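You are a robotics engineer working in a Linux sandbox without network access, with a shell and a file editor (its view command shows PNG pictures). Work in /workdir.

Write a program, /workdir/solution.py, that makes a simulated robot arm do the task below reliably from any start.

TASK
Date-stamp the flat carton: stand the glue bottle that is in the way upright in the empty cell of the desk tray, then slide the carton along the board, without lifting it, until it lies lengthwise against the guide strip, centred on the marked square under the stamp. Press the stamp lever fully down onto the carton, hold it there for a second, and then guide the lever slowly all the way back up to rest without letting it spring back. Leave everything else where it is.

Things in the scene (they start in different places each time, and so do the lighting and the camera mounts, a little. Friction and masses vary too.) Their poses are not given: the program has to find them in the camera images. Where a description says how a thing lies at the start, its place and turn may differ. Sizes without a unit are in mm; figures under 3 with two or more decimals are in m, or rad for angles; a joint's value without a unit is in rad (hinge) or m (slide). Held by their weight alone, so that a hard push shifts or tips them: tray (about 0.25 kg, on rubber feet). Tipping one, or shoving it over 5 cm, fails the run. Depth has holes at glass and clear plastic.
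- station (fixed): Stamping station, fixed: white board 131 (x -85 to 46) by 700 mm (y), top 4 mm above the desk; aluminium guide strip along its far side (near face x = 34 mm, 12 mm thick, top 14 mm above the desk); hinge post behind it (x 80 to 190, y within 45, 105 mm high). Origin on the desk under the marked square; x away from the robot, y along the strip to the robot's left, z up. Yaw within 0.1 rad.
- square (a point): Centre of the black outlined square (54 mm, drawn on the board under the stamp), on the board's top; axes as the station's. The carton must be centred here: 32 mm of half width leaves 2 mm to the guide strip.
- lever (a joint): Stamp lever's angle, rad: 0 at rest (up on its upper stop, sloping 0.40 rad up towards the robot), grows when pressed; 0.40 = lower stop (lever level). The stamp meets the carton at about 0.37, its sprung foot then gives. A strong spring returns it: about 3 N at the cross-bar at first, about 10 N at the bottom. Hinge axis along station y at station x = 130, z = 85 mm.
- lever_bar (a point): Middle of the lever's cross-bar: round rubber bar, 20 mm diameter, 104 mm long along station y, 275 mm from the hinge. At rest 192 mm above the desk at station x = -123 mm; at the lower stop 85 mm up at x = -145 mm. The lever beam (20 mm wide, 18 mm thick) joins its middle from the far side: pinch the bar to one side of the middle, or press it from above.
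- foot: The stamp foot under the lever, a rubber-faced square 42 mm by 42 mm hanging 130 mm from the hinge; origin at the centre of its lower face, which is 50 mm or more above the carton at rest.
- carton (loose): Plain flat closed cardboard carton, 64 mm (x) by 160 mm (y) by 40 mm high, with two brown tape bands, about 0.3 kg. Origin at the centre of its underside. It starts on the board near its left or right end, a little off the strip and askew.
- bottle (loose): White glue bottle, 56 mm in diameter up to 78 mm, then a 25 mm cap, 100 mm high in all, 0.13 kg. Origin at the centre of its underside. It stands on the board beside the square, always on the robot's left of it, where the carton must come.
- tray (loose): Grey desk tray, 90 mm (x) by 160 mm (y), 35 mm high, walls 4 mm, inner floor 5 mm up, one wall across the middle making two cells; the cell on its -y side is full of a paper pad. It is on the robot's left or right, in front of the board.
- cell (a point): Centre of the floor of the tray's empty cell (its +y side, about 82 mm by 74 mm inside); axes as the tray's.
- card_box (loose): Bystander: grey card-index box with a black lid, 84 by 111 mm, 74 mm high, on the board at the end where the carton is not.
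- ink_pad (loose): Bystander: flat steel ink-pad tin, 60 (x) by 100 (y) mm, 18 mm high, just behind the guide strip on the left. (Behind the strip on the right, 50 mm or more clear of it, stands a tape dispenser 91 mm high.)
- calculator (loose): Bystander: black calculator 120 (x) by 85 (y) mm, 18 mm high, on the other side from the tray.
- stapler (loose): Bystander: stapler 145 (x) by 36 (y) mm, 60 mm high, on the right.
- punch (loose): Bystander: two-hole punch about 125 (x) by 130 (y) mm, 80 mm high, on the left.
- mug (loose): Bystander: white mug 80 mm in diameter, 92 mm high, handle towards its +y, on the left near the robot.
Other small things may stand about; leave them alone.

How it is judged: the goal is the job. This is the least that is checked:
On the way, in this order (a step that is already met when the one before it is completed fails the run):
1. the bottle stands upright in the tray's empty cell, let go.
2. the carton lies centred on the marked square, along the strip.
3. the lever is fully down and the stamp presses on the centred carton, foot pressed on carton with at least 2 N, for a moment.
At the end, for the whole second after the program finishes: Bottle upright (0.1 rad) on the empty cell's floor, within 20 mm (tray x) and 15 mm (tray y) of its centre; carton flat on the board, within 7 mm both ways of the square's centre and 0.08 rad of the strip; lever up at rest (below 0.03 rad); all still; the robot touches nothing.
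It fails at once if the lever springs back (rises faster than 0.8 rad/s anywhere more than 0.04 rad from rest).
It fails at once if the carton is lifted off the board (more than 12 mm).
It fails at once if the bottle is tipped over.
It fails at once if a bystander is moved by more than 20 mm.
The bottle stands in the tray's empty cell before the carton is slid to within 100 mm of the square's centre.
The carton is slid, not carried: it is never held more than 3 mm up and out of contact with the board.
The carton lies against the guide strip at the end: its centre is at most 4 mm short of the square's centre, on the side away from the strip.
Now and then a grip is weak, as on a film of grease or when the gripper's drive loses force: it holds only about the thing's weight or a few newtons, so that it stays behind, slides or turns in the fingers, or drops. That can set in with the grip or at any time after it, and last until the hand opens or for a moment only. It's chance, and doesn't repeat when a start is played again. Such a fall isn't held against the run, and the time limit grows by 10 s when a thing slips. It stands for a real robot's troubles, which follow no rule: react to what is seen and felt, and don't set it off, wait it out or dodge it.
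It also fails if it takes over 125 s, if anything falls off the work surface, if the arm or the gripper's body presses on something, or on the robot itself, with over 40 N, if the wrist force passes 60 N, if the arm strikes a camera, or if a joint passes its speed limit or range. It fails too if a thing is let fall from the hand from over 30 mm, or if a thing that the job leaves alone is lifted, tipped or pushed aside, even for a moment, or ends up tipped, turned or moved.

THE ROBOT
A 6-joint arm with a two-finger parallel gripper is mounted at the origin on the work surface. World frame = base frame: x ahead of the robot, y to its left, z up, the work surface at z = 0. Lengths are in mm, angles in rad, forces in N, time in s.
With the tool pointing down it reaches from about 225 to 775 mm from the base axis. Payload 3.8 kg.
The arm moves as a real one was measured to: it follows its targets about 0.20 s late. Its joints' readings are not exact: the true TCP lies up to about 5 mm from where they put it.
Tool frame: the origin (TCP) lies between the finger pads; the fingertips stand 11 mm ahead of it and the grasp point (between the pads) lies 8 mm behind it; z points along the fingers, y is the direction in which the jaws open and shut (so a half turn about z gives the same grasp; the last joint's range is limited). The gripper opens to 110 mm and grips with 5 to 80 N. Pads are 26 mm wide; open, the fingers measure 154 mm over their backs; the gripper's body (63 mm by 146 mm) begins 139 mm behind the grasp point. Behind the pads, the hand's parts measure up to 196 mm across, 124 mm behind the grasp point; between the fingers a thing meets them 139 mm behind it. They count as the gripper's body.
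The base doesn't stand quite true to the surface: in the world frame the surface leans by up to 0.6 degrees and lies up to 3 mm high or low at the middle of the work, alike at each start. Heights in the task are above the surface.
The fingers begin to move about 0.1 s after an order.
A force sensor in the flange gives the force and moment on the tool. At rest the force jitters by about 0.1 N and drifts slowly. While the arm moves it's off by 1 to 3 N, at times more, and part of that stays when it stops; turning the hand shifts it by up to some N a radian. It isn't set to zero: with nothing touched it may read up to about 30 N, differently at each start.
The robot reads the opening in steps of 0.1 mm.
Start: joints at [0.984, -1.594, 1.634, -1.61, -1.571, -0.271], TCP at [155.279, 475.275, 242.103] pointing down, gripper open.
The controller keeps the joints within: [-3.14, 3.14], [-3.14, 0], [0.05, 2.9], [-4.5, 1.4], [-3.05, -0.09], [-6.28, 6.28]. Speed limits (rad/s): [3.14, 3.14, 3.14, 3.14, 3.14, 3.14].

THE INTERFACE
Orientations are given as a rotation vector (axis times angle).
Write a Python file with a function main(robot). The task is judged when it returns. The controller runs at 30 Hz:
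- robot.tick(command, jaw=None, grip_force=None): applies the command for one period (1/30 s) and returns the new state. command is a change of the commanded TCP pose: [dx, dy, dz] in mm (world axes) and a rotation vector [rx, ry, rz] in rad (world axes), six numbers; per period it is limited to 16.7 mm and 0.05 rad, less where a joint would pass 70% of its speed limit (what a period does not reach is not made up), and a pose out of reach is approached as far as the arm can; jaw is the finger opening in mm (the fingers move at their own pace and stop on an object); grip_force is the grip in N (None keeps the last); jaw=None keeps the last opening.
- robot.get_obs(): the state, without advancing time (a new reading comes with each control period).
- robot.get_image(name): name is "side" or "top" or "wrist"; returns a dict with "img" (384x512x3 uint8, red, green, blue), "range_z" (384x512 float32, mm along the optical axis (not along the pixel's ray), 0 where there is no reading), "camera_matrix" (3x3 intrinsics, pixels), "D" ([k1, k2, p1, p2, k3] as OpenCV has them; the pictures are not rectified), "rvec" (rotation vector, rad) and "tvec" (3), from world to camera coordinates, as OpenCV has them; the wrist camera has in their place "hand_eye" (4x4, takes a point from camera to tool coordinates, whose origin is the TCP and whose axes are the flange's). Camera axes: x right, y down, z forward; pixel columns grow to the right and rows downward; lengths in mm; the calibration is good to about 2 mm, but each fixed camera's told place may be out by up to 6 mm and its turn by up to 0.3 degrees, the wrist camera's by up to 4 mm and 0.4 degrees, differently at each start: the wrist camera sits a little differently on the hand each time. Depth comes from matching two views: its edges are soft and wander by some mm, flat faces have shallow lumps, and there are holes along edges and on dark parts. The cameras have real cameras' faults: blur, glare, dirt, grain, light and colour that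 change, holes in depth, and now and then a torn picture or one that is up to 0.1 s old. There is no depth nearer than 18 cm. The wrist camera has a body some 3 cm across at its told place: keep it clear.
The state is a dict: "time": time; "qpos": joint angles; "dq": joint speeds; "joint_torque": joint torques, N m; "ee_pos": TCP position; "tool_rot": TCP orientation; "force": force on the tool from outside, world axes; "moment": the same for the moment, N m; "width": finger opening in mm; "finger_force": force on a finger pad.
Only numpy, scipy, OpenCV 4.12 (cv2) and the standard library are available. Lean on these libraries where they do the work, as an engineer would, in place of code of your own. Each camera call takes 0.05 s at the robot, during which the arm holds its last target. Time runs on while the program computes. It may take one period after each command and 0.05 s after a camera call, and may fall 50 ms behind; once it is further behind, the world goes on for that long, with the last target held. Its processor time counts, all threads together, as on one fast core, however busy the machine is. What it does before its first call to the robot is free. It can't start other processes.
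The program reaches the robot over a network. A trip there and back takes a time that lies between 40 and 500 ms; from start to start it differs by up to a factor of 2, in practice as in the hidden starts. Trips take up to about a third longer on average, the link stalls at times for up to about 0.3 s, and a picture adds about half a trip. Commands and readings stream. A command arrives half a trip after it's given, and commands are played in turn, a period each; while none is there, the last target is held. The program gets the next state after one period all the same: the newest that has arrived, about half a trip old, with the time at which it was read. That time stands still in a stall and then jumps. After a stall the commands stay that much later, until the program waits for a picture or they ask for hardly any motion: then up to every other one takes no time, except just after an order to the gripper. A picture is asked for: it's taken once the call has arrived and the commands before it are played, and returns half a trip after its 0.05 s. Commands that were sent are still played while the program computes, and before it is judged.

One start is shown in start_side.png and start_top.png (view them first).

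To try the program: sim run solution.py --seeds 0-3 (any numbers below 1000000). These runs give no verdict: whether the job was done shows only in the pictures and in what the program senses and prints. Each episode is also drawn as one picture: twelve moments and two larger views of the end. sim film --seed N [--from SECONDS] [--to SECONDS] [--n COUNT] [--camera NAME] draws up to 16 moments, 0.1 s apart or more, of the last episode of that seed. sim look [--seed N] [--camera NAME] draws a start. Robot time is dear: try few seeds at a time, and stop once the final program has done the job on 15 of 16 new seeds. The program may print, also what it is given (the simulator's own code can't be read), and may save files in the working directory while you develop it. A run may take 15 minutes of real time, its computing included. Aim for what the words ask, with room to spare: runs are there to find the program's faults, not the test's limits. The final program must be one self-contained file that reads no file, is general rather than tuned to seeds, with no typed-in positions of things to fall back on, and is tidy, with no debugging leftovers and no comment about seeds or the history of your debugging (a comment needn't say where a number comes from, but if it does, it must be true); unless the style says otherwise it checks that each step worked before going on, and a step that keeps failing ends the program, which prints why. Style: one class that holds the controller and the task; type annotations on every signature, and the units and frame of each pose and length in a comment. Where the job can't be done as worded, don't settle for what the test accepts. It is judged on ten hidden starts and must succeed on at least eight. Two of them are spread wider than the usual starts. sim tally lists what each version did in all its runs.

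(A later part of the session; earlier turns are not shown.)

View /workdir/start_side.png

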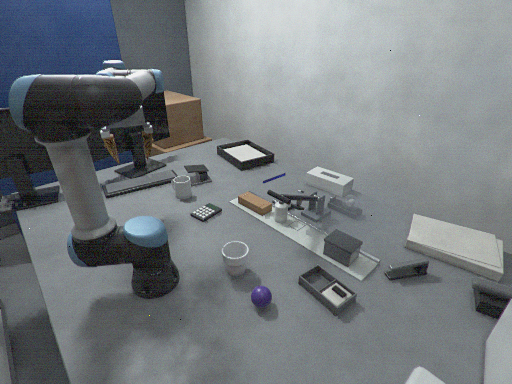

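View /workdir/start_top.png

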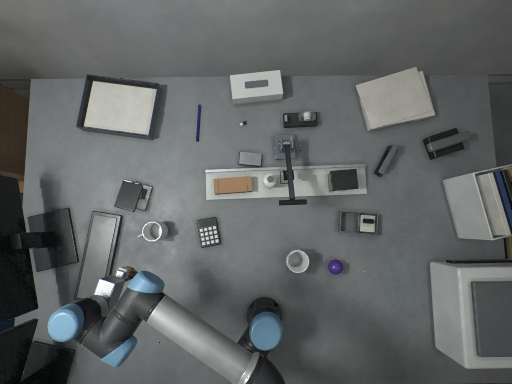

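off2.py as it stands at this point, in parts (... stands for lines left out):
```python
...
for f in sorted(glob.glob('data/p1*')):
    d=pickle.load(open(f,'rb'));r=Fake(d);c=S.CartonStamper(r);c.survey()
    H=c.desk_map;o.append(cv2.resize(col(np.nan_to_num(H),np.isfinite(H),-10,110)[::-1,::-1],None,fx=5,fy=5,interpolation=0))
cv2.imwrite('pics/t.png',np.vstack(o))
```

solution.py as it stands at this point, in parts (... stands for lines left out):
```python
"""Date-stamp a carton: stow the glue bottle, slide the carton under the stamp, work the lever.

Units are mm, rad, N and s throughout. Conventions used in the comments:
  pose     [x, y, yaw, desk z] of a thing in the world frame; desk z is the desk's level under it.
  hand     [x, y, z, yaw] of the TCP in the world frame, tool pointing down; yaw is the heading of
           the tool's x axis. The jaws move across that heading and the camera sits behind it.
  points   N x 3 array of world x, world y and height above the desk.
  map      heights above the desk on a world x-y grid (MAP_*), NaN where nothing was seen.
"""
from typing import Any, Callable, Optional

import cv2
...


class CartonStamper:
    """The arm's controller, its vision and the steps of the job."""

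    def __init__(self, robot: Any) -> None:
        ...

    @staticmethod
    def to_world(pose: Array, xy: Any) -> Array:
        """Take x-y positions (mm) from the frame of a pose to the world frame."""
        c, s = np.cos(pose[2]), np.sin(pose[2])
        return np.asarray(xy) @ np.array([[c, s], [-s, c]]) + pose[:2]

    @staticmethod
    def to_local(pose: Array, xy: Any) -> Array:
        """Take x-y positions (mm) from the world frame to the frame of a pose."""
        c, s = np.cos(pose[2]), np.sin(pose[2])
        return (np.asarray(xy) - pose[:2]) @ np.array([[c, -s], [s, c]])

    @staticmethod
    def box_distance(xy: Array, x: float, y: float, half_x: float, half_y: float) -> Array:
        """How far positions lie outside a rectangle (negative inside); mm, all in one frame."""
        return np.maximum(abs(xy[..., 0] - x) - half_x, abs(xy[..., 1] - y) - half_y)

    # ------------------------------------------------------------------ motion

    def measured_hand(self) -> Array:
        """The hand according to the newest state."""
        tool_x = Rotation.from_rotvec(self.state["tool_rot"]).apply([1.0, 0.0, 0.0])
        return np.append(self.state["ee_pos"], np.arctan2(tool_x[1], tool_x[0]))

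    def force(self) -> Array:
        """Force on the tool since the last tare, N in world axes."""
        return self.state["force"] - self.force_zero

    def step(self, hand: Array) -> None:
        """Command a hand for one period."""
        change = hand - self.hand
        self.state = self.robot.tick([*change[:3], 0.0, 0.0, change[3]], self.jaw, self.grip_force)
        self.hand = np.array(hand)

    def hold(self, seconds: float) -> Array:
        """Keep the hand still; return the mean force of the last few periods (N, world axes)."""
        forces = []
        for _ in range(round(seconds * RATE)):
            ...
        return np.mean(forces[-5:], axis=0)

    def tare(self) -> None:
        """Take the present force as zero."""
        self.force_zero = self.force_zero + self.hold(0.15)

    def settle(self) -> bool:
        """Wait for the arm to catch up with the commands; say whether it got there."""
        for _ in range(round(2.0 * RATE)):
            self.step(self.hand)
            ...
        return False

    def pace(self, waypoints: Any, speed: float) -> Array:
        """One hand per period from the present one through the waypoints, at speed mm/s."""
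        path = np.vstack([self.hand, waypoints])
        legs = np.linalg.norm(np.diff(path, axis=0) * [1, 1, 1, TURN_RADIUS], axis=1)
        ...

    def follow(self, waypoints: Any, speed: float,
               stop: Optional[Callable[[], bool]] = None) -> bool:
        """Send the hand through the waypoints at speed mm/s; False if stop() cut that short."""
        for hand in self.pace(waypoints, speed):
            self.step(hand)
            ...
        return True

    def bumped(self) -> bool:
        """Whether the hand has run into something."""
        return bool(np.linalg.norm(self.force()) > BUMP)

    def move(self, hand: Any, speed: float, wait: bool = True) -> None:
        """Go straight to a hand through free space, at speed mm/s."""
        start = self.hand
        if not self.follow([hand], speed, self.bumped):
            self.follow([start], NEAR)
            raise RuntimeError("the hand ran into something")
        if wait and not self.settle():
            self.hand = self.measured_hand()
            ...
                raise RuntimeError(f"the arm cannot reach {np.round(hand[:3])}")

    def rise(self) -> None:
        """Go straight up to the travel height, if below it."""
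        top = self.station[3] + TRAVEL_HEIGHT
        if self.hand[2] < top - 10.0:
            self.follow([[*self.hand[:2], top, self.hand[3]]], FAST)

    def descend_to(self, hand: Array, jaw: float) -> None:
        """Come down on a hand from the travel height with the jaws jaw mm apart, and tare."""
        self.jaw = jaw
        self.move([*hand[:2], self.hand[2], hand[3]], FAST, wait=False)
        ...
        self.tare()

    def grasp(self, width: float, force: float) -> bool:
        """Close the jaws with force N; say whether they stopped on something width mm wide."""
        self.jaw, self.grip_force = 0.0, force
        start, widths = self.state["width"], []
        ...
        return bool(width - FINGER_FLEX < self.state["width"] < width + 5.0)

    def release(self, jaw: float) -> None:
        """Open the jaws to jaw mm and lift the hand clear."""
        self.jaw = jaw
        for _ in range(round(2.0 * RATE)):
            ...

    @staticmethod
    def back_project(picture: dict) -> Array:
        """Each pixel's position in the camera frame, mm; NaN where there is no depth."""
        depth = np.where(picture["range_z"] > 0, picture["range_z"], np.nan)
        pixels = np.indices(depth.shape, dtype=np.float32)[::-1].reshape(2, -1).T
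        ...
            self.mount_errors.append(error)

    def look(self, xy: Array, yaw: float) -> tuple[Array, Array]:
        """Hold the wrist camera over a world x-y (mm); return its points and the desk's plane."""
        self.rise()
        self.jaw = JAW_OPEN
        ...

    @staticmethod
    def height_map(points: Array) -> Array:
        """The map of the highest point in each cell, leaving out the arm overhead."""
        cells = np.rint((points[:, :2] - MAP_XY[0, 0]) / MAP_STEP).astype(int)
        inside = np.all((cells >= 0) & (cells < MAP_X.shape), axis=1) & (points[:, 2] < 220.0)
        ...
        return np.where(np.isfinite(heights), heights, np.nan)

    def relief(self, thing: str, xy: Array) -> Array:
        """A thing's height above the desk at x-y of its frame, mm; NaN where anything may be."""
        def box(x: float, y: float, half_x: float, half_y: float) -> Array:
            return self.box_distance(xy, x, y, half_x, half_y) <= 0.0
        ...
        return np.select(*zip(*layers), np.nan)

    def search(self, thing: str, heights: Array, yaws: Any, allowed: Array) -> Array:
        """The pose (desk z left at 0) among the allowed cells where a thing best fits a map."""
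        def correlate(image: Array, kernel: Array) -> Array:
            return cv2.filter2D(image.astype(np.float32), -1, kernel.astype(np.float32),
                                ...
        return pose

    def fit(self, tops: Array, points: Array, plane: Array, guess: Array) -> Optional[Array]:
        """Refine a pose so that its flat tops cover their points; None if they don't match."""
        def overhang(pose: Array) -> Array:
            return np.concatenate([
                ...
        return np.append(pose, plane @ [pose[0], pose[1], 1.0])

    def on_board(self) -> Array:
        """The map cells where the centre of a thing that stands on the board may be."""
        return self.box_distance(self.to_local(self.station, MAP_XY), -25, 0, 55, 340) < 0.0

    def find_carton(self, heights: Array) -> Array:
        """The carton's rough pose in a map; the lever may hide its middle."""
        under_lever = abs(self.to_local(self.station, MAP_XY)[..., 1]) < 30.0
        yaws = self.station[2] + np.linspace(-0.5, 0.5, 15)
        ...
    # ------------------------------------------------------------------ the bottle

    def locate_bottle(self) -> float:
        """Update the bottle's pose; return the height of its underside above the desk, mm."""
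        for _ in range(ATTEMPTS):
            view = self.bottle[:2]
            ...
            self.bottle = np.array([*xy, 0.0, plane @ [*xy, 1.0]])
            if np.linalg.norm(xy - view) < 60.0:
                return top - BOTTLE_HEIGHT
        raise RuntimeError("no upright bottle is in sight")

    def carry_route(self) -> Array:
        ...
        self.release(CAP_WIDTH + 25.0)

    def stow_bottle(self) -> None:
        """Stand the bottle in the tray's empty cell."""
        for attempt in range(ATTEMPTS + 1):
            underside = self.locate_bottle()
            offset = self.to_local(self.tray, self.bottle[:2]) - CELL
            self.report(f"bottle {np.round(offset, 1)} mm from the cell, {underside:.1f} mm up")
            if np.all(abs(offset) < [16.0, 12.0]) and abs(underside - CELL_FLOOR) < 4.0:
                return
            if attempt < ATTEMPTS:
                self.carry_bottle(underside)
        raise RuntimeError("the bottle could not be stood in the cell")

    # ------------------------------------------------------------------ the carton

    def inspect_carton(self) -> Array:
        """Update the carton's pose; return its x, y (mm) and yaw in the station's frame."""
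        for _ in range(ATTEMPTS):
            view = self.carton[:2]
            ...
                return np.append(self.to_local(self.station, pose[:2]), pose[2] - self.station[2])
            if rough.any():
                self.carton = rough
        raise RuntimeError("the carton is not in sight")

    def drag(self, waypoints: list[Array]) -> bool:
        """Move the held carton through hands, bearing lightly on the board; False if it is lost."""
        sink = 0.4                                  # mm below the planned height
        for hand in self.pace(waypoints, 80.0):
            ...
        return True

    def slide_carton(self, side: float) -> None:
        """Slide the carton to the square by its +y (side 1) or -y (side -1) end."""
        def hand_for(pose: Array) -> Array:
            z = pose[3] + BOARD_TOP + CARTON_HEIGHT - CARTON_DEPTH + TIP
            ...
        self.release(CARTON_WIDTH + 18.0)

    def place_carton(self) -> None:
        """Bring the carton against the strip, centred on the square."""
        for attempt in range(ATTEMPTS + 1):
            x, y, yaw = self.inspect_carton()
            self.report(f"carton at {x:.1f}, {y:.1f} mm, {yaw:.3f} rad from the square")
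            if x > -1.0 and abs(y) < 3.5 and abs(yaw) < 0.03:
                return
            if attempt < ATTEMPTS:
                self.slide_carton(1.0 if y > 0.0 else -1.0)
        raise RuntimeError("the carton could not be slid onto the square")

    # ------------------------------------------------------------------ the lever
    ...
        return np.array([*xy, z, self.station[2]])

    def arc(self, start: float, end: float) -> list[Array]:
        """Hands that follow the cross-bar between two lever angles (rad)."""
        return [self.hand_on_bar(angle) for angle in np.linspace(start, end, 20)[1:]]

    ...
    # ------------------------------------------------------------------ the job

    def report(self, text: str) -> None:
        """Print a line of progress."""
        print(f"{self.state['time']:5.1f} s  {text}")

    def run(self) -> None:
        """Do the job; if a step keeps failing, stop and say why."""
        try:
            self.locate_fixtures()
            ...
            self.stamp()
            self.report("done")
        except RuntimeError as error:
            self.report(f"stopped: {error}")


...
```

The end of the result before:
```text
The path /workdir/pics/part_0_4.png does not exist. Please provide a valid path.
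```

View /workdir/pics/part_1_4.png

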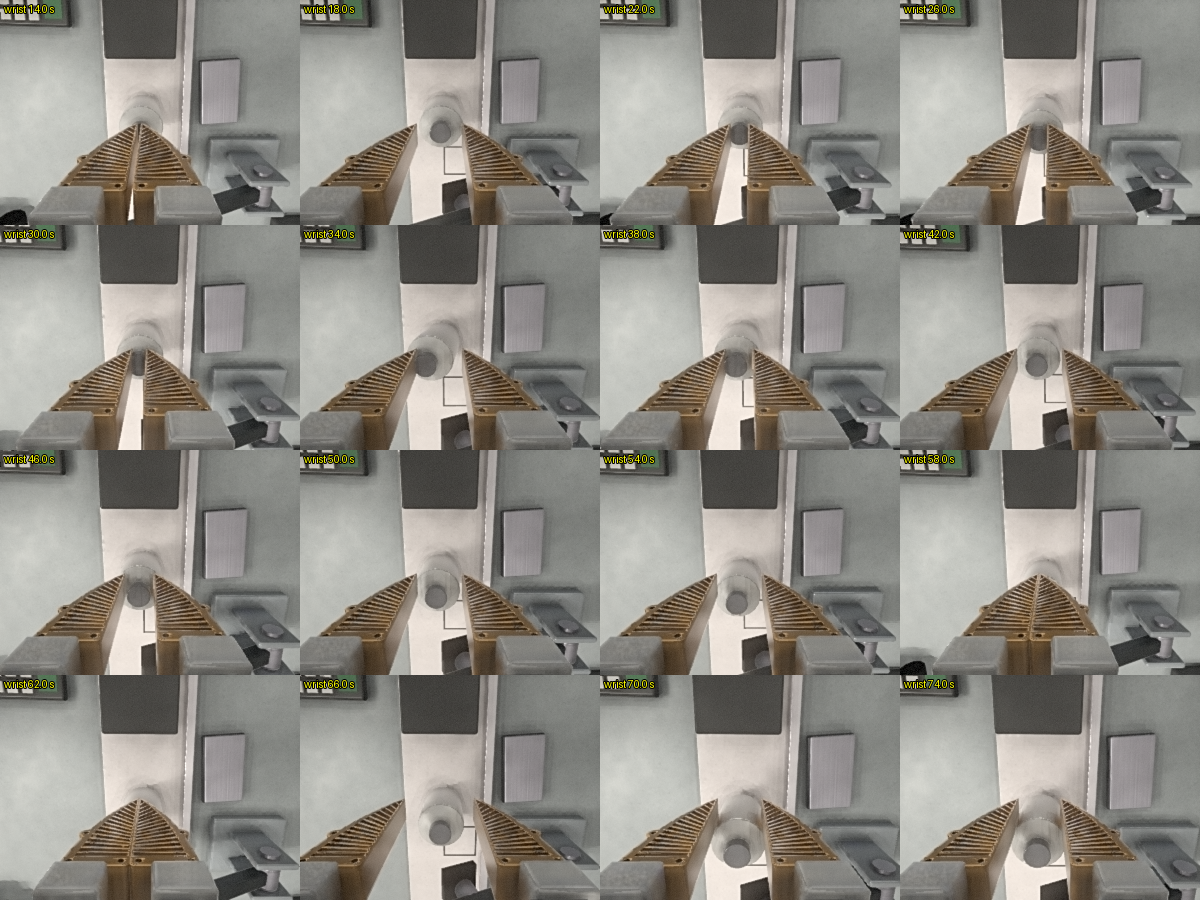

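```bash
cd /workdir; cat > solution.py <<'E'
"""Date-stamp a carton: stow the glue bottle, slide the carton under the stamp, work the lever.

Units are mm, rad, N and s throughout. Terms used in the comments:
  pose    [x, y, yaw, desk z] of a thing in the world frame; desk z is the desk's level under it.
  hand    [x, y, z, yaw, lean] of the TCP in the world frame. yaw is the heading of the tool's x
          axis: the jaws move across it and the camera sits behind it. lean tips the hand from
          straight down towards the camera's side.
  points  N x 3 array of world x, world y and height above the desk.
  map     heights above the desk on the world grid MAP_XY, NaN where nothing was seen.
"""
from typing import Any, Callable, Optional

import cv2
import numpy as np
from scipy import ndimage, optimize, sparse
from scipy.sparse import csgraph
from scipy.spatial.transform import Rotation

Array = np.ndarray

RATE = 30.0                     # control periods per second
ATTEMPTS = 5                    # tries for each step before the program gives up

# The hand, mm in the tool frame.
TIP = 11.0                      # fingertips ahead of the TCP
JAW_OPEN = 110.0
JAW_ROOM = 18.0                 # how much wider than a thing the jaws stand to come down on it
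LOOK_BACK = 64.0                # a thing this far along -x is nearly under the wrist camera
FINGER_MARK = np.array([-12.5, 0.0, 3.5])   # what calibrate() should read on the open fingers

# Motion.
TRAVEL_HEIGHT = 270.0           # TCP above the desk, mm: clear of the lever, and used for looking
FAST, CARRY, SLOW = 300.0, 140.0, 60.0      # mm/s
TURN_RADIUS = 250.0             # mm of path that a turn of one rad counts for
BUMP = 30.0                     # N of unexpected force that stops a move
UP = np.array([0.0, 0.0, 1.0, 0.0, 0.0])    # raises a hand by one mm

# The station, mm in its own frame.
BOARD_TOP = 4.0
STRIP_FACE = 34.0
HINGE_X, HINGE_Z = 130.0, 85.0
LEVER_LENGTH, BAR_RADIUS = 275.0, 10.0
BAR = (-123.0, 0.0, 10.0, 52.0)             # x, y, half x, half y of the cross-bar at rest
STAMP = (0.0, 0.0, 125.0, 21.0)             # the same for the beam with its foot
LEVER_TRAVEL = 0.40             # rad from rest to the lower stop
LEVER_STOP_FORCE = 15.0         # N at the bar: well over what the springs give

# The loose things, mm in their own frames.
BOTTLE_WIDTH, BOTTLE_HEIGHT, CAP_WIDTH = 56.0, 100.0, 25.0
BOTTLE_GRIP = 52.0              # fingertips above its underside: higher than the tray's walls
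BOTTLE_LIFT = 54.0              # carried so high that, if dropped, it clears the fingers
CARTON_WIDTH, CARTON_HEIGHT = 64.0, 40.0
CARTON_GRIP = 62.0              # from its centre along its length: keeps the hand beside the lever
CARTON_DEPTH = 19.0             # fingertips below its top: above the strip and the ink pad
CELL = np.array([0.0, 39.0])
CELL_FLOOR, TRAY_HEIGHT = 5.0, 35.0

# Flat tops seen from above, as rows of [x, y, half x, half y, lowest, highest]: a rectangle in the
# thing's frame and the band of heights above the desk in which its points lie, mm.
STATION_TOPS = np.array([[40.0, 0.0, 6.0, 350.0, 10.0, 16.0],           # guide strip
                         [*BAR, 194.0, 210.0],
                         [-50.0, 0.0, 60.0, 10.0, 135.0, 200.0]])       # beam
CARTON_TOPS = np.array([[0.0, 0.0, 32.0, 80.0, 38.0, 50.0]])
TRAY_TOPS = np.array([[0.0, 0.0, 45.0, 80.0, 24.0, 40.0]])

# The grid of the maps, mm in the world frame: the desk ahead of the robot, as far as it reaches.
MAP_STEP = 5.0
MAP_XY = np.dstack(np.mgrid[150.0:850.0:MAP_STEP, -700.0:700.0:MAP_STEP])
MAP_SHAPE = MAP_XY.shape[:2]
MAP_RADIUS = np.linalg.norm(MAP_XY, axis=-1)


class CartonStamper:
    """The arm's controller, its vision and the steps of the job."""

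    def __init__(self, robot: Any) -> None:
        self.robot = robot
        self.state = robot.get_obs()
        self.hand = self.measured_hand()        # commanded hand
        self.jaw = JAW_OPEN                     # commanded opening, mm
        self.grip_force = 20.0                  # commanded grip, N
        self.force_zero = np.array(self.state["force"])     # N, world axes
        self.mount_errors: list[Array] = []     # wrist camera's offsets, mm in the tool frame
        self.desk_map = np.zeros(MAP_SHAPE)     # map from the top camera
        self.station = np.zeros(4)              # poses, found by survey() and refined later
        self.tray = np.zeros(4)
        self.bottle = np.zeros(4)
        self.carton = np.zeros(4)

    # ------------------------------------------------------------------ geometry

    @staticmethod
    def to_world(pose: Array, xy: Any) -> Array:
        """Take x-y positions (mm) from the frame of a pose to the world frame."""
        c, s = np.cos(pose[2]), np.sin(pose[2])
        return np.asarray(xy) @ np.array([[c, s], [-s, c]]) + pose[:2]

    @staticmethod
    def to_local(pose: Array, xy: Any) -> Array:
        """Take x-y positions (mm) from the world frame to the frame of a pose."""
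        c, s = np.cos(pose[2]), np.sin(pose[2])
        return (np.asarray(xy) - pose[:2]) @ np.array([[c, -s], [s, c]])

    @staticmethod
    def box_distance(xy: Array, x: float, y: float, half_x: Any, half_y: Any) -> Array:
        """How far positions lie outside a rectangle (negative inside); mm, all in one frame."""
        return np.maximum(abs(xy[..., 0] - x) - half_x, abs(xy[..., 1] - y) - half_y)

    @staticmethod
    def orientation(hand: Array) -> Rotation:
        """A hand's rotation from tool to world axes."""
        return Rotation.from_euler("ZYX", [hand[3], -hand[4], np.pi])

    @staticmethod
    def map_cell(xy: Array) -> tuple[Array, ...]:
        """The indices of the map cells nearest to world x-y positions (mm)."""
        cells = np.rint((xy - MAP_XY[0, 0]) / MAP_STEP).astype(int)
        return tuple(np.clip(cells, 0, np.subtract(MAP_SHAPE, 1)).T)

    def side_yaw(self) -> float:
        """The hand's yaw (rad, world frame) that has the jaws move across the board."""
        return self.station[2] - np.pi / 2

    # ------------------------------------------------------------------ motion

    def measured_hand(self) -> Array:
        """The hand according to the newest state."""
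        yaw, pitch, _ = Rotation.from_rotvec(self.state["tool_rot"]).as_euler("ZYX")
        return np.array([*self.state["ee_pos"], yaw, -pitch])

    def force(self) -> Array:
        """Force on the tool since the last tare, N in world axes."""
        return self.state["force"] - self.force_zero

    def bumped(self) -> bool:
        """Whether the hand has run into something."""
        return bool(np.linalg.norm(self.force()) > BUMP)

    def step(self, hand: Array) -> None:
        """Command a hand for one period."""
        turn = (self.orientation(hand) * self.orientation(self.hand).inv()).as_rotvec()
        self.state = self.robot.tick([*(hand - self.hand)[:3], *turn], self.jaw, self.grip_force)
        self.hand = np.array(hand)

    def hold(self, seconds: float) -> Array:
        """Keep the hand still; return the mean force of the last few periods (N, world axes)."""
        forces = []
        for _ in range(round(seconds * RATE)):
            self.step(self.hand)
            forces.append(self.force())
        return np.mean(forces[-5:], axis=0)

    def tare(self) -> None:
        """Take the present force as zero."""
        self.force_zero = self.force_zero + self.hold(0.15)

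    def settle(self) -> bool:
        """Wait for the arm to catch up with the commands; say whether it got there."""
        for _ in range(round(2.0 * RATE)):
            self.step(self.hand)
            gap = np.linalg.norm(self.state["ee_pos"] - self.hand[:3])
            if gap < 1.5 and np.abs(self.state["dq"]).max() < 0.015:
                return True
        return False

    def pace(self, waypoints: Any, speed: float) -> Array:
        """One hand per period from the present one through the waypoints, at speed mm/s."""
        path = np.vstack([self.hand, waypoints])
        legs = np.linalg.norm(np.diff(path, axis=0) * [1, 1, 1, TURN_RADIUS, TURN_RADIUS], axis=1)
        along = np.append(0.0, np.cumsum(legs))
        ramp = 0.15 + speed / 1200.0
        count = int(np.ceil((along[-1] / speed + ramp) * RATE))
        index = np.arange(count) + 0.5
        rate = np.minimum(np.minimum(index, count - index) / (ramp * RATE), 1.0)
        progress = np.cumsum(rate) / rate.sum() * along[-1]
        return np.column_stack([np.interp(progress, along, column) for column in path.T])

    def follow(self, waypoints: Any, speed: float,
               stop: Optional[Callable[[], bool]] = None) -> bool:
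        """Send the hand through the waypoints at speed mm/s; False if stop() cut that short."""
        for hand in self.pace(waypoints, speed):
            self.step(hand)
            if stop is not None and stop():
                return False
        return True

    def move(self, hand: Array, speed: float, wait: bool = True) -> None:
        """Go straight to a hand through free space, at speed mm/s."""
        start = self.hand
        if not self.follow([hand], speed, self.bumped):
            self.follow([start], CARRY)
            raise RuntimeError("the hand ran into something")
        if wait and not self.settle():
            if not self.bumped():
                self.hand = self.measured_hand()
                self.follow([hand], SLOW, self.bumped)
            if not self.settle():
                raise RuntimeError(f"the arm cannot get to {np.round(hand[:3])}")

    def aloft(self, hand: Array) -> Array:
        """The same hand at the travel height."""
        return hand + UP * (self.station[3] + TRAVEL_HEIGHT - hand[2])

    def rise(self) -> None:
        """Go straight up to the travel height, if below it."""
        if self.aloft(self.hand)[2] > self.hand[2] + 10.0:
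            self.follow([self.aloft(self.hand)], FAST)

    def descend_to(self, hand: Array, jaw: float) -> None:
        """Come down on a hand from the travel height with the jaws jaw mm apart, and tare."""
        self.jaw = jaw
        self.move(self.aloft(hand), FAST, wait=False)
        self.move(hand + 30.0 * UP, FAST, wait=False)
        self.move(hand, SLOW)
        self.tare()

    def grasp(self, width: float, force: float) -> bool:
        """Close the jaws with force N; say whether they stopped on something width mm wide."""
        self.jaw, self.grip_force = width - 14.0, force
        start, history = self.state["width"], []
        for _ in range(round(3.0 * RATE)):
            self.step(self.hand)
            history.append((self.state["time"], self.state["width"]))
            earlier = [opening for time, opening in history if time < self.state["time"] - 0.2]
            if earlier and earlier[-1] < start - 2.0 and earlier[-1] - self.state["width"] < 0.3:
                break
        return bool(abs(self.state["width"] - width) < 7.0)

    def release(self, jaw: float) -> None:
        """Open the jaws to jaw mm and lift the hand clear."""
        self.jaw = jaw
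        for _ in range(round(2.0 * RATE)):
            self.step(self.hand)
            if self.state["width"] > jaw - 4.0:
                break
        self.rise()

    # ------------------------------------------------------------------ vision

    @staticmethod
    def back_project(picture: dict) -> Array:
        """Each pixel's position in the camera frame, mm; NaN where there is no depth."""
        depth = np.where(picture["range_z"] > 0, picture["range_z"], np.nan)
        pixels = np.indices(depth.shape, dtype=np.float32)[::-1].reshape(2, -1).T
        rays = cv2.undistortPoints(np.ascontiguousarray(pixels[:, None]),
                                   np.asarray(picture["camera_matrix"]), np.asarray(picture["D"]))
        return np.dstack([rays.reshape(*depth.shape, 2) * depth[..., None], depth])

    @staticmethod
    def level(cloud: Array, noise: float) -> tuple[Array, Array]:
        """Fit the desk to a cloud (mm, world frame) that has noise mm of scatter.

        Returns the points and the desk's plane [a, b, c]: world z = a x + b y + c, mm.
        """
        sample = cloud[::11]
        basis = np.column_stack([sample[:, :2], np.ones(len(sample))])
        plane = np.array([0.0, 0.0, np.percentile(sample[:, 2], 30)])
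        for band in (12.0, 6.0, 3.0 * noise, 2.5 * noise, 2.0 * noise, 2.0 * noise):
            near = abs(sample[:, 2] - basis @ plane) < band
            plane = np.linalg.lstsq(basis[near], sample[near, 2], rcond=None)[0]
        heights = cloud[:, 2] - cloud[:, :2] @ plane[:2] - plane[2]
        return np.column_stack([cloud[:, :2], heights]), plane

    def calibrate(self, cloud: Array) -> None:
        """Measure the wrist camera's offset from the open fingers in a cloud (mm, tool frame)."""
        x, y, z = cloud.T
        finger = (z < TIP + 9.0) & (abs(x) < 25.0) & (abs(abs(y) - 65.0) < 25.0)
        marks = []
        for side in (finger & (y < 0), finger & (y > 0)):
            flank = side & (abs(y) > 61.0) & (z < -12.0)
            pad = side & (abs(x) < 6.0) & (z < 0.0)
            if min(flank.sum(), pad.sum()) < 30:
                return
            marks.append([np.median(x[flank]), np.median(y[pad]), np.percentile(z[side], 95)])
        error = np.mean(marks, axis=0) - FINGER_MARK
        if np.abs(error).max() < 9.0:
            self.mount_errors.append(error)

    def look(self, xy: Array) -> tuple[Array, Array]:
        """Hold the wrist camera over a world x-y (mm); return its points and the desk's plane."""
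        self.rise()
        self.jaw = JAW_OPEN
        yaw = self.side_yaw()
        tcp = xy + LOOK_BACK * np.array([np.cos(yaw), np.sin(yaw)])
        self.move(self.aloft(np.array([*tcp, 0.0, yaw, 0.0])), FAST)
        picture = self.robot.get_image("wrist")
        self.state = self.robot.get_obs()
        self.force_zero = np.array(self.state["force"])
        hand_eye = np.asarray(picture["hand_eye"])
        cloud = self.back_project(picture) @ hand_eye[:3, :3].T + hand_eye[:3, 3]
        seen = np.isfinite(cloud[..., 2])
        if self.state["width"] > JAW_OPEN - 1.0:
            self.calibrate(cloud[seen])
        fingers = ndimage.binary_dilation(cloud[..., 2] < TIP + 15.0, iterations=3)
        cloud = cloud[seen & ~fingers]
        if self.mount_errors:
            cloud = cloud - np.median(self.mount_errors, axis=0)
        cloud = Rotation.from_rotvec(self.state["tool_rot"]).apply(cloud) + self.state["ee_pos"]
        return self.level(cloud, 0.8)

    @staticmethod
    def on_map(cloud: Array) -> Array:
        """The rows of a cloud whose world x-y (mm) lie within the maps."""
        return cloud[np.all((cloud[:, :2] > MAP_XY[0, 0]) & (cloud[:, :2] < MAP_XY[-1, -1]), axis=1)]

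    def height_map(self, points: Array) -> Array:
        """The map of the highest point in each cell, leaving out the arm overhead."""
        points = self.on_map(points[points[:, 2] < 220.0])
        heights = np.full(MAP_SHAPE, -np.inf)
        np.maximum.at(heights, self.map_cell(points[:, :2]), points[:, 2])
        return np.where(np.isfinite(heights), heights, np.nan)

    def relief(self, thing: str, xy: Array) -> Array:
        """A thing's height above the desk at x-y of its frame, mm; NaN where anything may be."""
        def box(x: float, y: float, half_x: float, half_y: float) -> Array:
            return self.box_distance(xy, x, y, half_x, half_y) <= 0.0

        if thing == "station":
            beam = HINGE_Z + 10.0 + (HINGE_X - xy[..., 0]) * np.tan(LEVER_TRAVEL)
            layers = [(box(*BAR), 202.0), (box(3, 0, 127, 10), beam), (box(0, 0, 25, 21), 115.0),
                      (box(40, 0, 6, 350), 14.0), (box(40, 0, 15, 350), 3.0),
                      (box(-70, 0, 42, 28), BOARD_TOP), (box(-123, 0, 35, 70), 0.0)]
        elif thing == "tray":   # its thin walls look lower than they are from afar
            layers = [(box(*CELL, 39, 35), CELL_FLOOR), (box(0, 0, 45, 80), 30.0),
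                      (box(0, 0, 60, 95), 0.0)]
        elif thing == "carton":
            layers = [(box(0, 0, 32, 80), BOARD_TOP + CARTON_HEIGHT),
                      (box(0, 0, 44, 92), BOARD_TOP)]
        else:
            radius = np.linalg.norm(xy, axis=-1)
            layers = [(radius < CAP_WIDTH / 2, BOARD_TOP + BOTTLE_HEIGHT),
                      (radius < BOTTLE_WIDTH / 2, 85.0), (radius < 42.0, BOARD_TOP)]
        return np.select(*zip(*layers), np.nan)

    def search(self, thing: str, heights: Array, yaws: Any, allowed: Array) -> Array:
        """The pose (desk z left at 0) among the allowed cells where a thing best fits a map."""
        def correlate(image: Array, kernel: Array) -> Array:
            return cv2.filter2D(image.astype(np.float32), -1, kernel.astype(np.float32),
                                borderType=cv2.BORDER_CONSTANT)

        reach, ceiling = (360.0, 220.0) if thing == "station" else (115.0, 110.0)
        offsets = np.dstack(np.mgrid[-reach:reach + 1:MAP_STEP, -reach:reach + 1:MAP_STEP])
        seen = np.isfinite(heights)
        heights = np.clip(np.nan_to_num(heights), 0.0, ceiling)
        best, pose = np.inf, np.zeros(4)
        for yaw in yaws:
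            model = self.relief(thing, self.to_local(np.array([0.0, 0.0, yaw]), offsets))
            known = np.isfinite(model)
            model = cv2.GaussianBlur(np.nan_to_num(model), (3, 3), 0.7) * known
            overlap = correlate(seen, known)
            misfit = (correlate(heights ** 2, known) - 2.0 * correlate(heights, model)
                      + correlate(seen, model ** 2)) / np.maximum(overlap, 1.0)
            misfit[~allowed | (overlap < 0.5 * known.sum())] = np.inf
            cell = np.unravel_index(np.argmin(misfit), misfit.shape)
            if misfit[cell] < best:
                best, pose = misfit[cell], np.array([*MAP_XY[cell], yaw, 0.0])
        return pose

    def fit(self, tops: Array, points: Array, plane: Array, guess: Array) -> Optional[Array]:
        """Refine a pose so that its flat tops cover their points; None if they don't match."""
        def overhang(pose: Array) -> Array:
            return np.concatenate([
                np.maximum(abs(self.to_local(pose, xy) - top[:2]) - top[2:4] + 3.0, 0.0).ravel()
                for top, xy in zip(tops, groups)])

        pose = guess[:3]
        bands = [points[(points[:, 2] > top[4]) & (points[:, 2] < top[5]), :2] for top in tops]
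        for margin in (18.0, 8.0, 4.0):
            groups = [xy[self.box_distance(self.to_local(pose, xy), *top[:4]) < margin]
                      for top, xy in zip(tops, bands)]
            if min(len(xy) for xy in groups) < 150:
                return None
            pose = optimize.least_squares(overhang, pose, loss="soft_l1", f_scale=2.0,
                                          x_scale=[1.0, 1.0, 0.01], max_nfev=15).x
        for top, xy in zip(tops, groups):
            low, high = np.percentile(self.to_local(pose, xy), [0.5, 99.5], axis=0)
            in_view = top[2:4] < 100.0          # the strip is longer than a picture
            if np.any(in_view & (abs(high - low - 2.0 * top[2:4]) > 12.0)):
                return None
        return np.append(pose, plane @ [pose[0], pose[1], 1.0])

    def on_board(self) -> Array:
        """The map cells where the centre of a thing that stands on the board may be."""
        return self.box_distance(self.to_local(self.station, MAP_XY), -25, 0, 55, 340) < 0.0

    def find_carton(self, heights: Array) -> Array:
        """The carton's rough pose in a map; the lever may hide its middle."""
        under_lever = abs(self.to_local(self.station, MAP_XY)[..., 1]) < 30.0
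        yaws = self.station[2] + np.linspace(-0.5, 0.5, 15)
        return self.search("carton", np.where(under_lever, np.nan, heights), yaws, self.on_board())

    def survey(self) -> None:
        """Map the desk with the top camera and find the station in it, roughly."""
        clouds = []
        for _ in range(2):
            picture = self.robot.get_image("top")
            cloud = self.back_project(picture).reshape(-1, 3) - np.ravel(picture["tvec"])
            clouds.append(Rotation.from_rotvec(np.ravel(picture["rvec"])).inv().apply(cloud))
        self.desk_map = self.height_map(self.level(self.on_map(np.vstack(clouds)), 2.5)[0])
        self.station = self.search("station", self.desk_map, np.linspace(-0.18, 0.18, 13),
                                   MAP_RADIUS < 800.0)

    def measure_station(self) -> Optional[Array]:
        """The station's exact pose from the wrist camera; None unless seen with its lever up."""
        points, plane = self.look(self.to_world(self.station, [-30.0, 0.0]))
        return self.fit(STATION_TOPS, points, plane, self.station)

    def locate_station(self) -> None:
        """Find the station, line the desk map up with it and find the things on its board."""
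        for _ in range(ATTEMPTS):
            self.survey()
            pose = self.measure_station()
            if pose is not None:
                break
            self.look(self.to_world(self.station, [-200.0, 300.0]))     # out of the top view
        else:
            raise RuntimeError("the station was not found")
        shift = (pose[:2] - self.station[:2]) / MAP_STEP
        self.desk_map = ndimage.shift(self.desk_map, shift, order=0, cval=np.nan)
        self.station = pose
        left = self.to_local(self.station, MAP_XY)[..., 1] > 30.0
        self.bottle = self.search("bottle", self.desk_map, [0.0], self.on_board() & left)
        self.carton = self.find_carton(self.desk_map)
        self.desk_map[np.linalg.norm(MAP_XY - self.bottle[:2], axis=-1) < 42.0] = BOARD_TOP

    def locate_tray(self) -> None:
        """Look at the likeliest places in the desk map until the tray is at one of them."""
        allowed = ((MAP_RADIUS < 800.0) & ~self.on_board()
                   & (self.to_local(self.station, MAP_XY)[..., 0] < 100.0))
        for _ in range(ATTEMPTS):
            guess = self.search("tray", self.desk_map, np.linspace(-0.8, 0.8, 17), allowed)
            for _ in range(2):
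                points, plane = self.look(guess[:2])
                pose = self.fit(TRAY_TOPS, points, plane, guess)
                if pose is None:
                    continue
                floor = self.box_distance(self.to_local(pose, points[:, :2]), *CELL, 30, 26) < 0.0
                if np.sum(points[floor, 2] > 15.0) < 100:
                    self.tray = pose
                    return
            allowed &= np.linalg.norm(MAP_XY - guess[:2], axis=-1) > 60.0
        raise RuntimeError("no tray with an empty cell was found")

    # ------------------------------------------------------------------ the bottle

    def locate_bottle(self) -> float:
        """Update the bottle's pose; return the height of its underside above the desk, mm."""
        for _ in range(ATTEMPTS):
            view = self.bottle[:2]
            points, plane = self.look(view)
            nearby = np.linalg.norm(MAP_XY - view, axis=-1) < 180.0
            xy = self.search("bottle", self.height_map(points), [0.0], nearby)[:2]
            radius = np.linalg.norm(points[:, :2] - xy, axis=1)
            crown = points[(radius < 9.0) & (points[:, 2] > BOTTLE_HEIGHT - 6.0), 2]
            if len(crown) < 40:
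                continue
            top = np.median(crown)
            cap = points[(radius < 20.0) & (abs(points[:, 2] - top) < 4.0), :2]
            if len(cap) < 40 or abs(np.sqrt(8.0 * cap.var(axis=0).sum()) - CAP_WIDTH) > 6.0:
                continue
            xy = cap.mean(axis=0)
            self.bottle = np.array([*xy, 0.0, plane @ [*xy, 1.0]])
            if np.linalg.norm(xy - view) < 60.0:
                return top - BOTTLE_HEIGHT
        raise RuntimeError("no upright bottle is in sight")

    def terrain(self) -> Array:
        """A map without gaps of what the bottle may pass over: all but the lever."""
        heights = ndimage.median_filter(np.nan_to_num(self.desk_map, nan=20.0), 3)
        local = self.to_local(self.station, MAP_XY)
        lever = np.minimum(self.box_distance(local, *BAR), self.box_distance(local, *STAMP))
        heights[lever < 20.0] = BOARD_TOP
        tray = self.box_distance(self.to_local(self.tray, MAP_XY), *TRAY_TOPS[0, :4])
        heights[tray < 3.0] = TRAY_HEIGHT
        return heights

    def clearance(self, hand: Array, jaw: float, obstacles: Array) -> float:
        """The gap (mm) from a hand with jaws jaw mm apart to obstacles (mm, world frame)."""
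        local = self.orientation(hand).inv().apply(obstacles - hand[:3])
        back = TIP - local[:, 2]                # behind the fingertips
        span = jaw / 2 + np.interp(back, [0.0, 52.0, 143.0], [0.0, 22.0, 43.0])
        fingers = np.maximum(self.box_distance(local, 0.0, 0.0, 15.0, span), -back)
        body = np.maximum(self.box_distance(local, 0.0, 0.0, 32.0, 73.0), 158.0 - back)
        return float(np.minimum(fingers, body).min(initial=np.inf))

    def choose_grip(self, tcps: Array) -> Array:
        """Hands of equal lean, clear of all around, at TCP positions (mm, world frame)."""
        lever = self.relief("station", self.to_local(self.station, MAP_XY))
        heights = np.fmax(self.terrain(), lever)
        solid = np.vstack([
            np.column_stack([MAP_XY[heights > TRAY_HEIGHT + drop],
                             heights[heights > TRAY_HEIGHT + drop] - drop + self.station[3]])
            for drop in range(0, 160, 20)])
        options = []
        for lean in (0.0, 0.08, 0.16, 0.24):
            scores, hands = [], []
            for tcp in tcps:
                around = solid[np.linalg.norm(solid[:, :2] - tcp[:2], axis=1) < 140.0]
                turns = np.linspace(-1.5, 1.5, 13)
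                tried = [np.array([*tcp, self.side_yaw() + turn, lean]) for turn in turns]
                gaps = [self.clearance(hand, BOTTLE_WIDTH + JAW_ROOM, around) for hand in tried]
                merit = np.minimum(gaps, 18.0) - 3.0 * abs(turns)
                scores.append(merit.max())
                hands.append(tried[merit.argmax()])
            options.append((min(scores) - 5.0 * lean, hands))
        return np.array(max(options, key=lambda option: option[0])[1])

    def route(self, ground: Array, start: Array, end: Array) -> Array:
        """World x-y's (mm) from start to end, round the lever and over the flattest ground map."""
        local = self.to_local(self.station, MAP_XY)
        room = np.minimum(self.box_distance(local, *BAR) - 60.0,        # for the fingers
                          self.box_distance(local, *STAMP) - 30.0)      # for the bottle
        rough = ndimage.gaussian_filter(np.maximum(ground - 10.0, 0.0), 2.0)
        cost = (1.0 + rough / 6.0 + 100.0 * (np.exp(-room / 5.0) + (MAP_RADIUS < 260.0))).ravel()
        index = np.arange(cost.size).reshape(MAP_SHAPE)
        links = [(index[1:], index[:-1], 1.0), (index[1:, 1:], index[:-1, :-1], np.sqrt(2.0)),
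                 (index[:, 1:], index[:, :-1], 1.0), (index[1:, :-1], index[:-1, 1:], np.sqrt(2.0))]
        graph = sum(sparse.csr_matrix(((cost[a] + cost[b]).ravel() * length, (a.ravel(), b.ravel())),
                                      shape=(cost.size, cost.size)) for a, b, length in links)
        cells, last = [index[self.map_cell(start)]], index[self.map_cell(end)]
        _, towards_end = csgraph.dijkstra(graph, False, last, return_predecessors=True)
        while cells[-1] != last:
            cells.append(towards_end[cells[-1]])
        smooth = ndimage.gaussian_filter1d(MAP_XY.reshape(-1, 2)[cells], 2.0, axis=0, mode="nearest")
        return np.vstack([start, smooth[2:-2], end])

    def carry_bottle(self, underside: float) -> None:
        """Take the bottle, which stands underside mm above the desk, to the cell.

        If the grip weakens on the way the bottle is put down on the first flat ground; if it is
        lost, the hand stops. Either way the bottle's pose is left near where it now is.
        """
        def lost() -> bool:
            return self.state["width"] < width - 5.0 or self.bumped()

        def weak() -> bool:
            return self.state["finger_force"] < 0.6 * self.grip_force

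        def put_down_here() -> bool:
            return weak() and ground[self.map_cell(self.hand[:2])] < 10.0

        reach = BOTTLE_GRIP + TIP               # TCP above the bottle's underside, mm
        pick, place = self.choose_grip(np.array([
            [*self.bottle[:2], self.bottle[3] + underside + reach],
            [*self.to_world(self.tray, CELL), self.tray[3] + CELL_FLOOR + reach]]))
        ground = cv2.dilate(self.terrain(), cv2.getStructuringElement(cv2.MORPH_ELLIPSE, (17, 17)))
        xy = self.route(ground, pick[:2], place[:2])
        lift = np.maximum(ground[self.map_cell(xy)] + 27.0, BOTTLE_LIFT)
        hands = np.linspace(pick, place, len(xy))
        hands[:, :2] = xy
        hands[:, 2] += ndimage.uniform_filter1d(ndimage.maximum_filter1d(lift, 7), 7) - BOARD_TOP

        self.descend_to(pick, BOTTLE_WIDTH + JAW_ROOM)
        if self.grasp(BOTTLE_WIDTH, 14.0) and not weak():
            width = self.state["width"]
            if not self.follow(hands[:1], SLOW, lambda: lost() or weak()):
                place = pick
            elif not self.follow(hands[1:], CARRY, lambda: lost() or put_down_here()):
                place = self.hand + UP * (pick[2] - self.hand[2])
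                if self.box_distance(self.to_local(self.station, place[:2]), -20, 0, 85, 370) > 0.0:
                    place -= UP * underside     # off the board
            if not lost() and self.follow([place + 6.0 * UP], SLOW, lost):
                self.follow([place - UP], 12.0, lambda: lost() or self.force()[2] > 4.0)
            if lost():
                self.report("lost hold of the bottle")
                self.bottle[:2] = self.state["ee_pos"][:2]
            else:
                self.bottle[:2] = place[:2]
                self.settle()
        self.release(BOTTLE_WIDTH + JAW_ROOM)

    def stow_bottle(self) -> None:
        """Stand the bottle in the tray's empty cell."""
        for attempt in range(ATTEMPTS + 1):
            underside = self.locate_bottle()
            offset = self.to_local(self.tray, self.bottle[:2]) - CELL
            self.report(f"bottle {np.round(offset, 1)} mm from the cell, {underside:.1f} mm up")
            if np.all(abs(offset) < [16.0, 12.0]) and abs(underside - CELL_FLOOR) < 4.0:
                return
            if attempt < ATTEMPTS:
                self.carry_bottle(underside)
        raise RuntimeError("the bottle could not be stood in the cell")

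    # ------------------------------------------------------------------ the carton

    def locate_carton(self) -> Array:
        """Update the carton's pose; return its x, y (mm) and yaw in the station's frame."""
        along_board = self.to_world(self.station, [[-10.0, y] for y in (130.0, -130.0, 250.0, 0.0)])
        for view in (self.carton[:2], *along_board):
            for _ in range(2):
                points, plane = self.look(view)
                pose = self.fit(CARTON_TOPS, points, plane, self.find_carton(self.height_map(points)))
                if pose is None:
                    break
                if np.linalg.norm(pose[:2] - view) < 50.0:
                    self.carton = pose
                    return np.append(self.to_local(self.station, pose[:2]), pose[2] - self.station[2])
                view = pose[:2]
        raise RuntimeError("the carton is not in sight")

    def drag(self, waypoints: list[Array]) -> bool:
        """Move the held carton through hands, bearing lightly on the board; False if it is lost."""
        sink = 0.4                              # mm below the planned height
        for hand in self.pace(waypoints, 80.0):
            sink = np.clip(sink + 0.06 * (3.0 - self.force()[2]) / RATE, -3.0, 3.0)
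            self.step(hand - sink * UP)
            if self.bumped() or self.state["width"] < CARTON_WIDTH - 9.0:
                return False
        return True

    def slide_carton(self, side: float) -> None:
        """Slide the carton to the square by its +y (side 1) or -y (side -1) end."""
        def hand_for(pose: Array) -> Array:
            z = pose[3] + BOARD_TOP + CARTON_HEIGHT - CARTON_DEPTH + TIP
            xy = self.to_world(pose, [0.0, side * CARTON_GRIP])
            return np.array([*xy, z, pose[2] - np.pi / 2, 0.0])

        across = np.array([np.cos(self.station[2]), np.sin(self.station[2]), 0.0, 0.0, 0.0])
        seated = self.station + across[:4] * (STRIP_FACE - CARTON_WIDTH / 2)
        self.descend_to(hand_for(self.carton), CARTON_WIDTH + JAW_ROOM)
        if self.grasp(CARTON_WIDTH, 20.0):
            poses = np.linspace(self.carton, seated - 3.0 * across[:4], 12)
            if self.drag([hand_for(pose) for pose in poses]):
                self.settle()
                self.tare()
                self.follow([self.hand + 7.0 * across], 2.0,
                            lambda: self.force() @ across[:3] < -5.0)
                self.hold(0.2)
                self.carton = seated
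            else:                               # the fingers have slid off its leading end
                self.report("lost hold of the carton")
                y = self.to_local(self.station, self.state["ee_pos"][:2])[1] + side * 95.0
                self.carton[:2] = self.to_world(self.station, [-10.0, y])
        self.release(CARTON_WIDTH + JAW_ROOM)

    def place_carton(self) -> None:
        """Bring the carton against the strip, centred on the square."""
        for attempt in range(ATTEMPTS + 1):
            x, y, yaw = self.locate_carton()
            self.report(f"carton at {x:.1f}, {y:.1f} mm, {yaw:.3f} rad from the square")
            if x > -0.5 and abs(y) < 3.5 and abs(yaw) < 0.03:
                return
            if attempt < ATTEMPTS:
                self.slide_carton(1.0 if y > 0.0 else -1.0)
        raise RuntimeError("the carton could not be slid onto the square")

    # ------------------------------------------------------------------ the lever

    def hand_on_bar(self, angle: float) -> Array:
        """The hand whose fingertips ride on top of the cross-bar at a lever angle (rad)."""
        slope = LEVER_TRAVEL - angle
        roll = BAR_RADIUS * (angle - LEVER_TRAVEL / 2)      # the bar turns under the fingertips
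        xy = self.to_world(self.station, [HINGE_X - LEVER_LENGTH * np.cos(slope) - roll, 0.0])
        z = self.station[3] + HINGE_Z + LEVER_LENGTH * np.sin(slope) + BAR_RADIUS + TIP
        return np.array([*xy, z, self.station[2], 0.0])

    def arc(self, start: float, end: float) -> list[Array]:
        """Hands that follow the cross-bar between two lever angles (rad)."""
        return [self.hand_on_bar(angle) for angle in np.linspace(start, end, 20)[1:]]

    def press_lever(self) -> bool:
        """Press the bar down with a fingertip on each side of the beam, hold it, and ease it up.

        Says whether the lever was felt to rest on its lower stop throughout the hold.
        """
        def at_stop() -> bool:
            return self.force()[2] > LEVER_STOP_FORCE

        def angle() -> float:
            rise = self.hand[2] - self.hand_on_bar(LEVER_TRAVEL)[2]
            return LEVER_TRAVEL - np.arcsin(rise / LEVER_LENGTH)

        clear, near_stop = -0.04, LEVER_TRAVEL - 0.03       # rad
        self.descend_to(self.hand_on_bar(clear), 60.0)
        stamped = False
        if self.follow(self.arc(clear, near_stop), 50.0, self.bumped):
            self.follow(self.arc(near_stop, LEVER_TRAVEL + 0.05), 4.0, at_stop)
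            self.hold(0.5)
            force = min(self.hold(0.25)[2] for _ in range(6))
            self.report(f"lever held at {angle():.3f} rad with {force:.1f} N")
            stamped = force > LEVER_STOP_FORCE - 1.0 and angle() > LEVER_TRAVEL - 0.015
        self.follow(self.arc(angle(), clear), 40.0)
        self.rise()
        return stamped

    def stamp(self) -> None:
        """Stamp the carton, and check that the lever is back up and the carton still in place."""
        for _ in range(ATTEMPTS):
            stamped = self.press_lever()
            pose = self.measure_station()
            if pose is None:
                pose = self.measure_station()
            if pose is None:
                raise RuntimeError("the lever is not seen back at rest")
            self.station = pose
            self.place_carton()
            if stamped:
                return
        raise RuntimeError("the lever could not be pressed to its stop")

    # ------------------------------------------------------------------ the job

    def report(self, text: str) -> None:
        """Print a line of progress."""
        print(f"{self.state['time']:5.1f} s  {text}")

    def run(self) -> None:
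        """Do the job; if a step keeps failing, stop and say why."""
        try:
            self.locate_station()
            self.locate_tray()
            self.stow_bottle()
            self.place_carton()
            self.stamp()
            self.report("done")
        except RuntimeError as error:
            self.report(f"stopped: {error}")


def main(robot: Any) -> None:
    CartonStamper(robot).run()
E
sed -i 's/s.c.hand+np.array(\[c\[0\],c\[1\],c\[2\],c\[5\]\])/s.c.hand+np.array([c[0],c[1],c[2],c[5],0])/' wrap.txt
cat > off4.py <<'E'
import pickle,glob,time,numpy as np,solution as S,cv2
from tools import col
np.set_printoptions(precision=2,suppress=True,linewidth=200)
class Fake:
    def __init__(s,d): s.d=d;s.v='lever'
    def get_obs(s): return s.d[s.v][1]
    def get_image(s,n): return s.d['top'] if n=='top' else s.d[s.v][0]
out=[]
for f in sorted(glob.glob('data/p1*')):
    d=pickle.load(open(f,'rb'));r=Fake(d);c=S.CartonStamper(r);c.rise=c.move=lambda *a,**k:0
    c.locate_station();r.v='tray'
    try:c.locate_tray()
    except RuntimeError: c.tray=np.array([307,319,.11,0.])
    r.v='bottle';u=c.locate_bottle();print(c.station,c.bottle,c.tray,c.carton)
    lever = c.relief("station", c.to_local(c.station, S.MAP_XY));H=np.fmax(c.terrain(),lever)
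    img=cv2.resize(col(H,H>-99,-10,110),None,fx=4,fy=4,interpolation=0)
    for b,t in ((c.bottle[:2],c.to_world(c.tray,S.CELL)),(c.to_world(c.station,[-45,55]),c.to_world(c.station,[-180,-100])),(c.to_world(c.station,[-200,0]),c.to_world(c.station,[-170,-70]))):
        t0=time.process_time();h=c.choose_grip(np.array([[*b,c.station[3]+67],[*t,c.station[3]+68]]));print(h[:,3]-c.side_yaw(),h[:,4],time.process_time()-t0)
        ground = cv2.dilate(c.terrain(), cv2.getStructuringElement(cv2.MORPH_ELLIPSE, (17, 17)))
        xy=c.route(ground,b,t);print('  maxground',ground[c.map_cell(xy)].max(),len(xy))
        cv2.polylines(img,[((xy-S.MAP_XY[0,0])/5*4+2)[:,::-1].astype(np.int32)],False,(255,255,255),1)
    out.append(img[::-1,::-1])
cv2.imwrite('pics/t.png',np.vstack(out))
E
python3 off4.py
```

View /workdir/pics/t.png

```text
[558.69   1.2    0.02  -1.15] [528.21  61.18   0.    -0.69] [307.   319.     0.11   0.  ] [ 540.   -240.     -0.12    0.  ]
[0. 0.] [0.24 0.24] 0.06427750799999998
  maxground 35.0 90
[-0.25 -0.25] [0.08 0.08] 0.02749591099999993
  maxground 12.733306511533243 118
[1.  1.5] [0.16 0.16] 0.01599580600000028
  maxground 4.2558685589275775 25
[563.74 -28.03  -0.05  -3.37] [542.7  61.2   0.   -2.7] [ 335.3  -347.66    0.02   -6.09] [ 525.   -255.     -0.19    0.  ]
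[0. 0.] [0.08 0.08] 0.09441143599999968
  maxground 35.0 129
[-0.25 -0.75] [0.16 0.16] 0.024506389000000794
  maxground 34.63498864832961 117
[-1.25 -0.25] [0. 0.] 0.024343371000000502
  maxground 4.0 25
[588.54 136.25  -0.03   0.07] [594.89 228.42   0.     0.48] [326.13 303.26   0.05   0.61] [565.   355.    -0.24   0.  ]
[0. 0.] [0. 0.] 0.09197754500000066
  maxground 48.35966644952851 53
[-0.25  1.5 ] [0.16 0.16] 0.038930050999999466
  maxground 20.26770743974576 208
[ 1.25 -0.25] [0. 0.] 0.018582899000000097
  maxground 5.572810741147732 24
```

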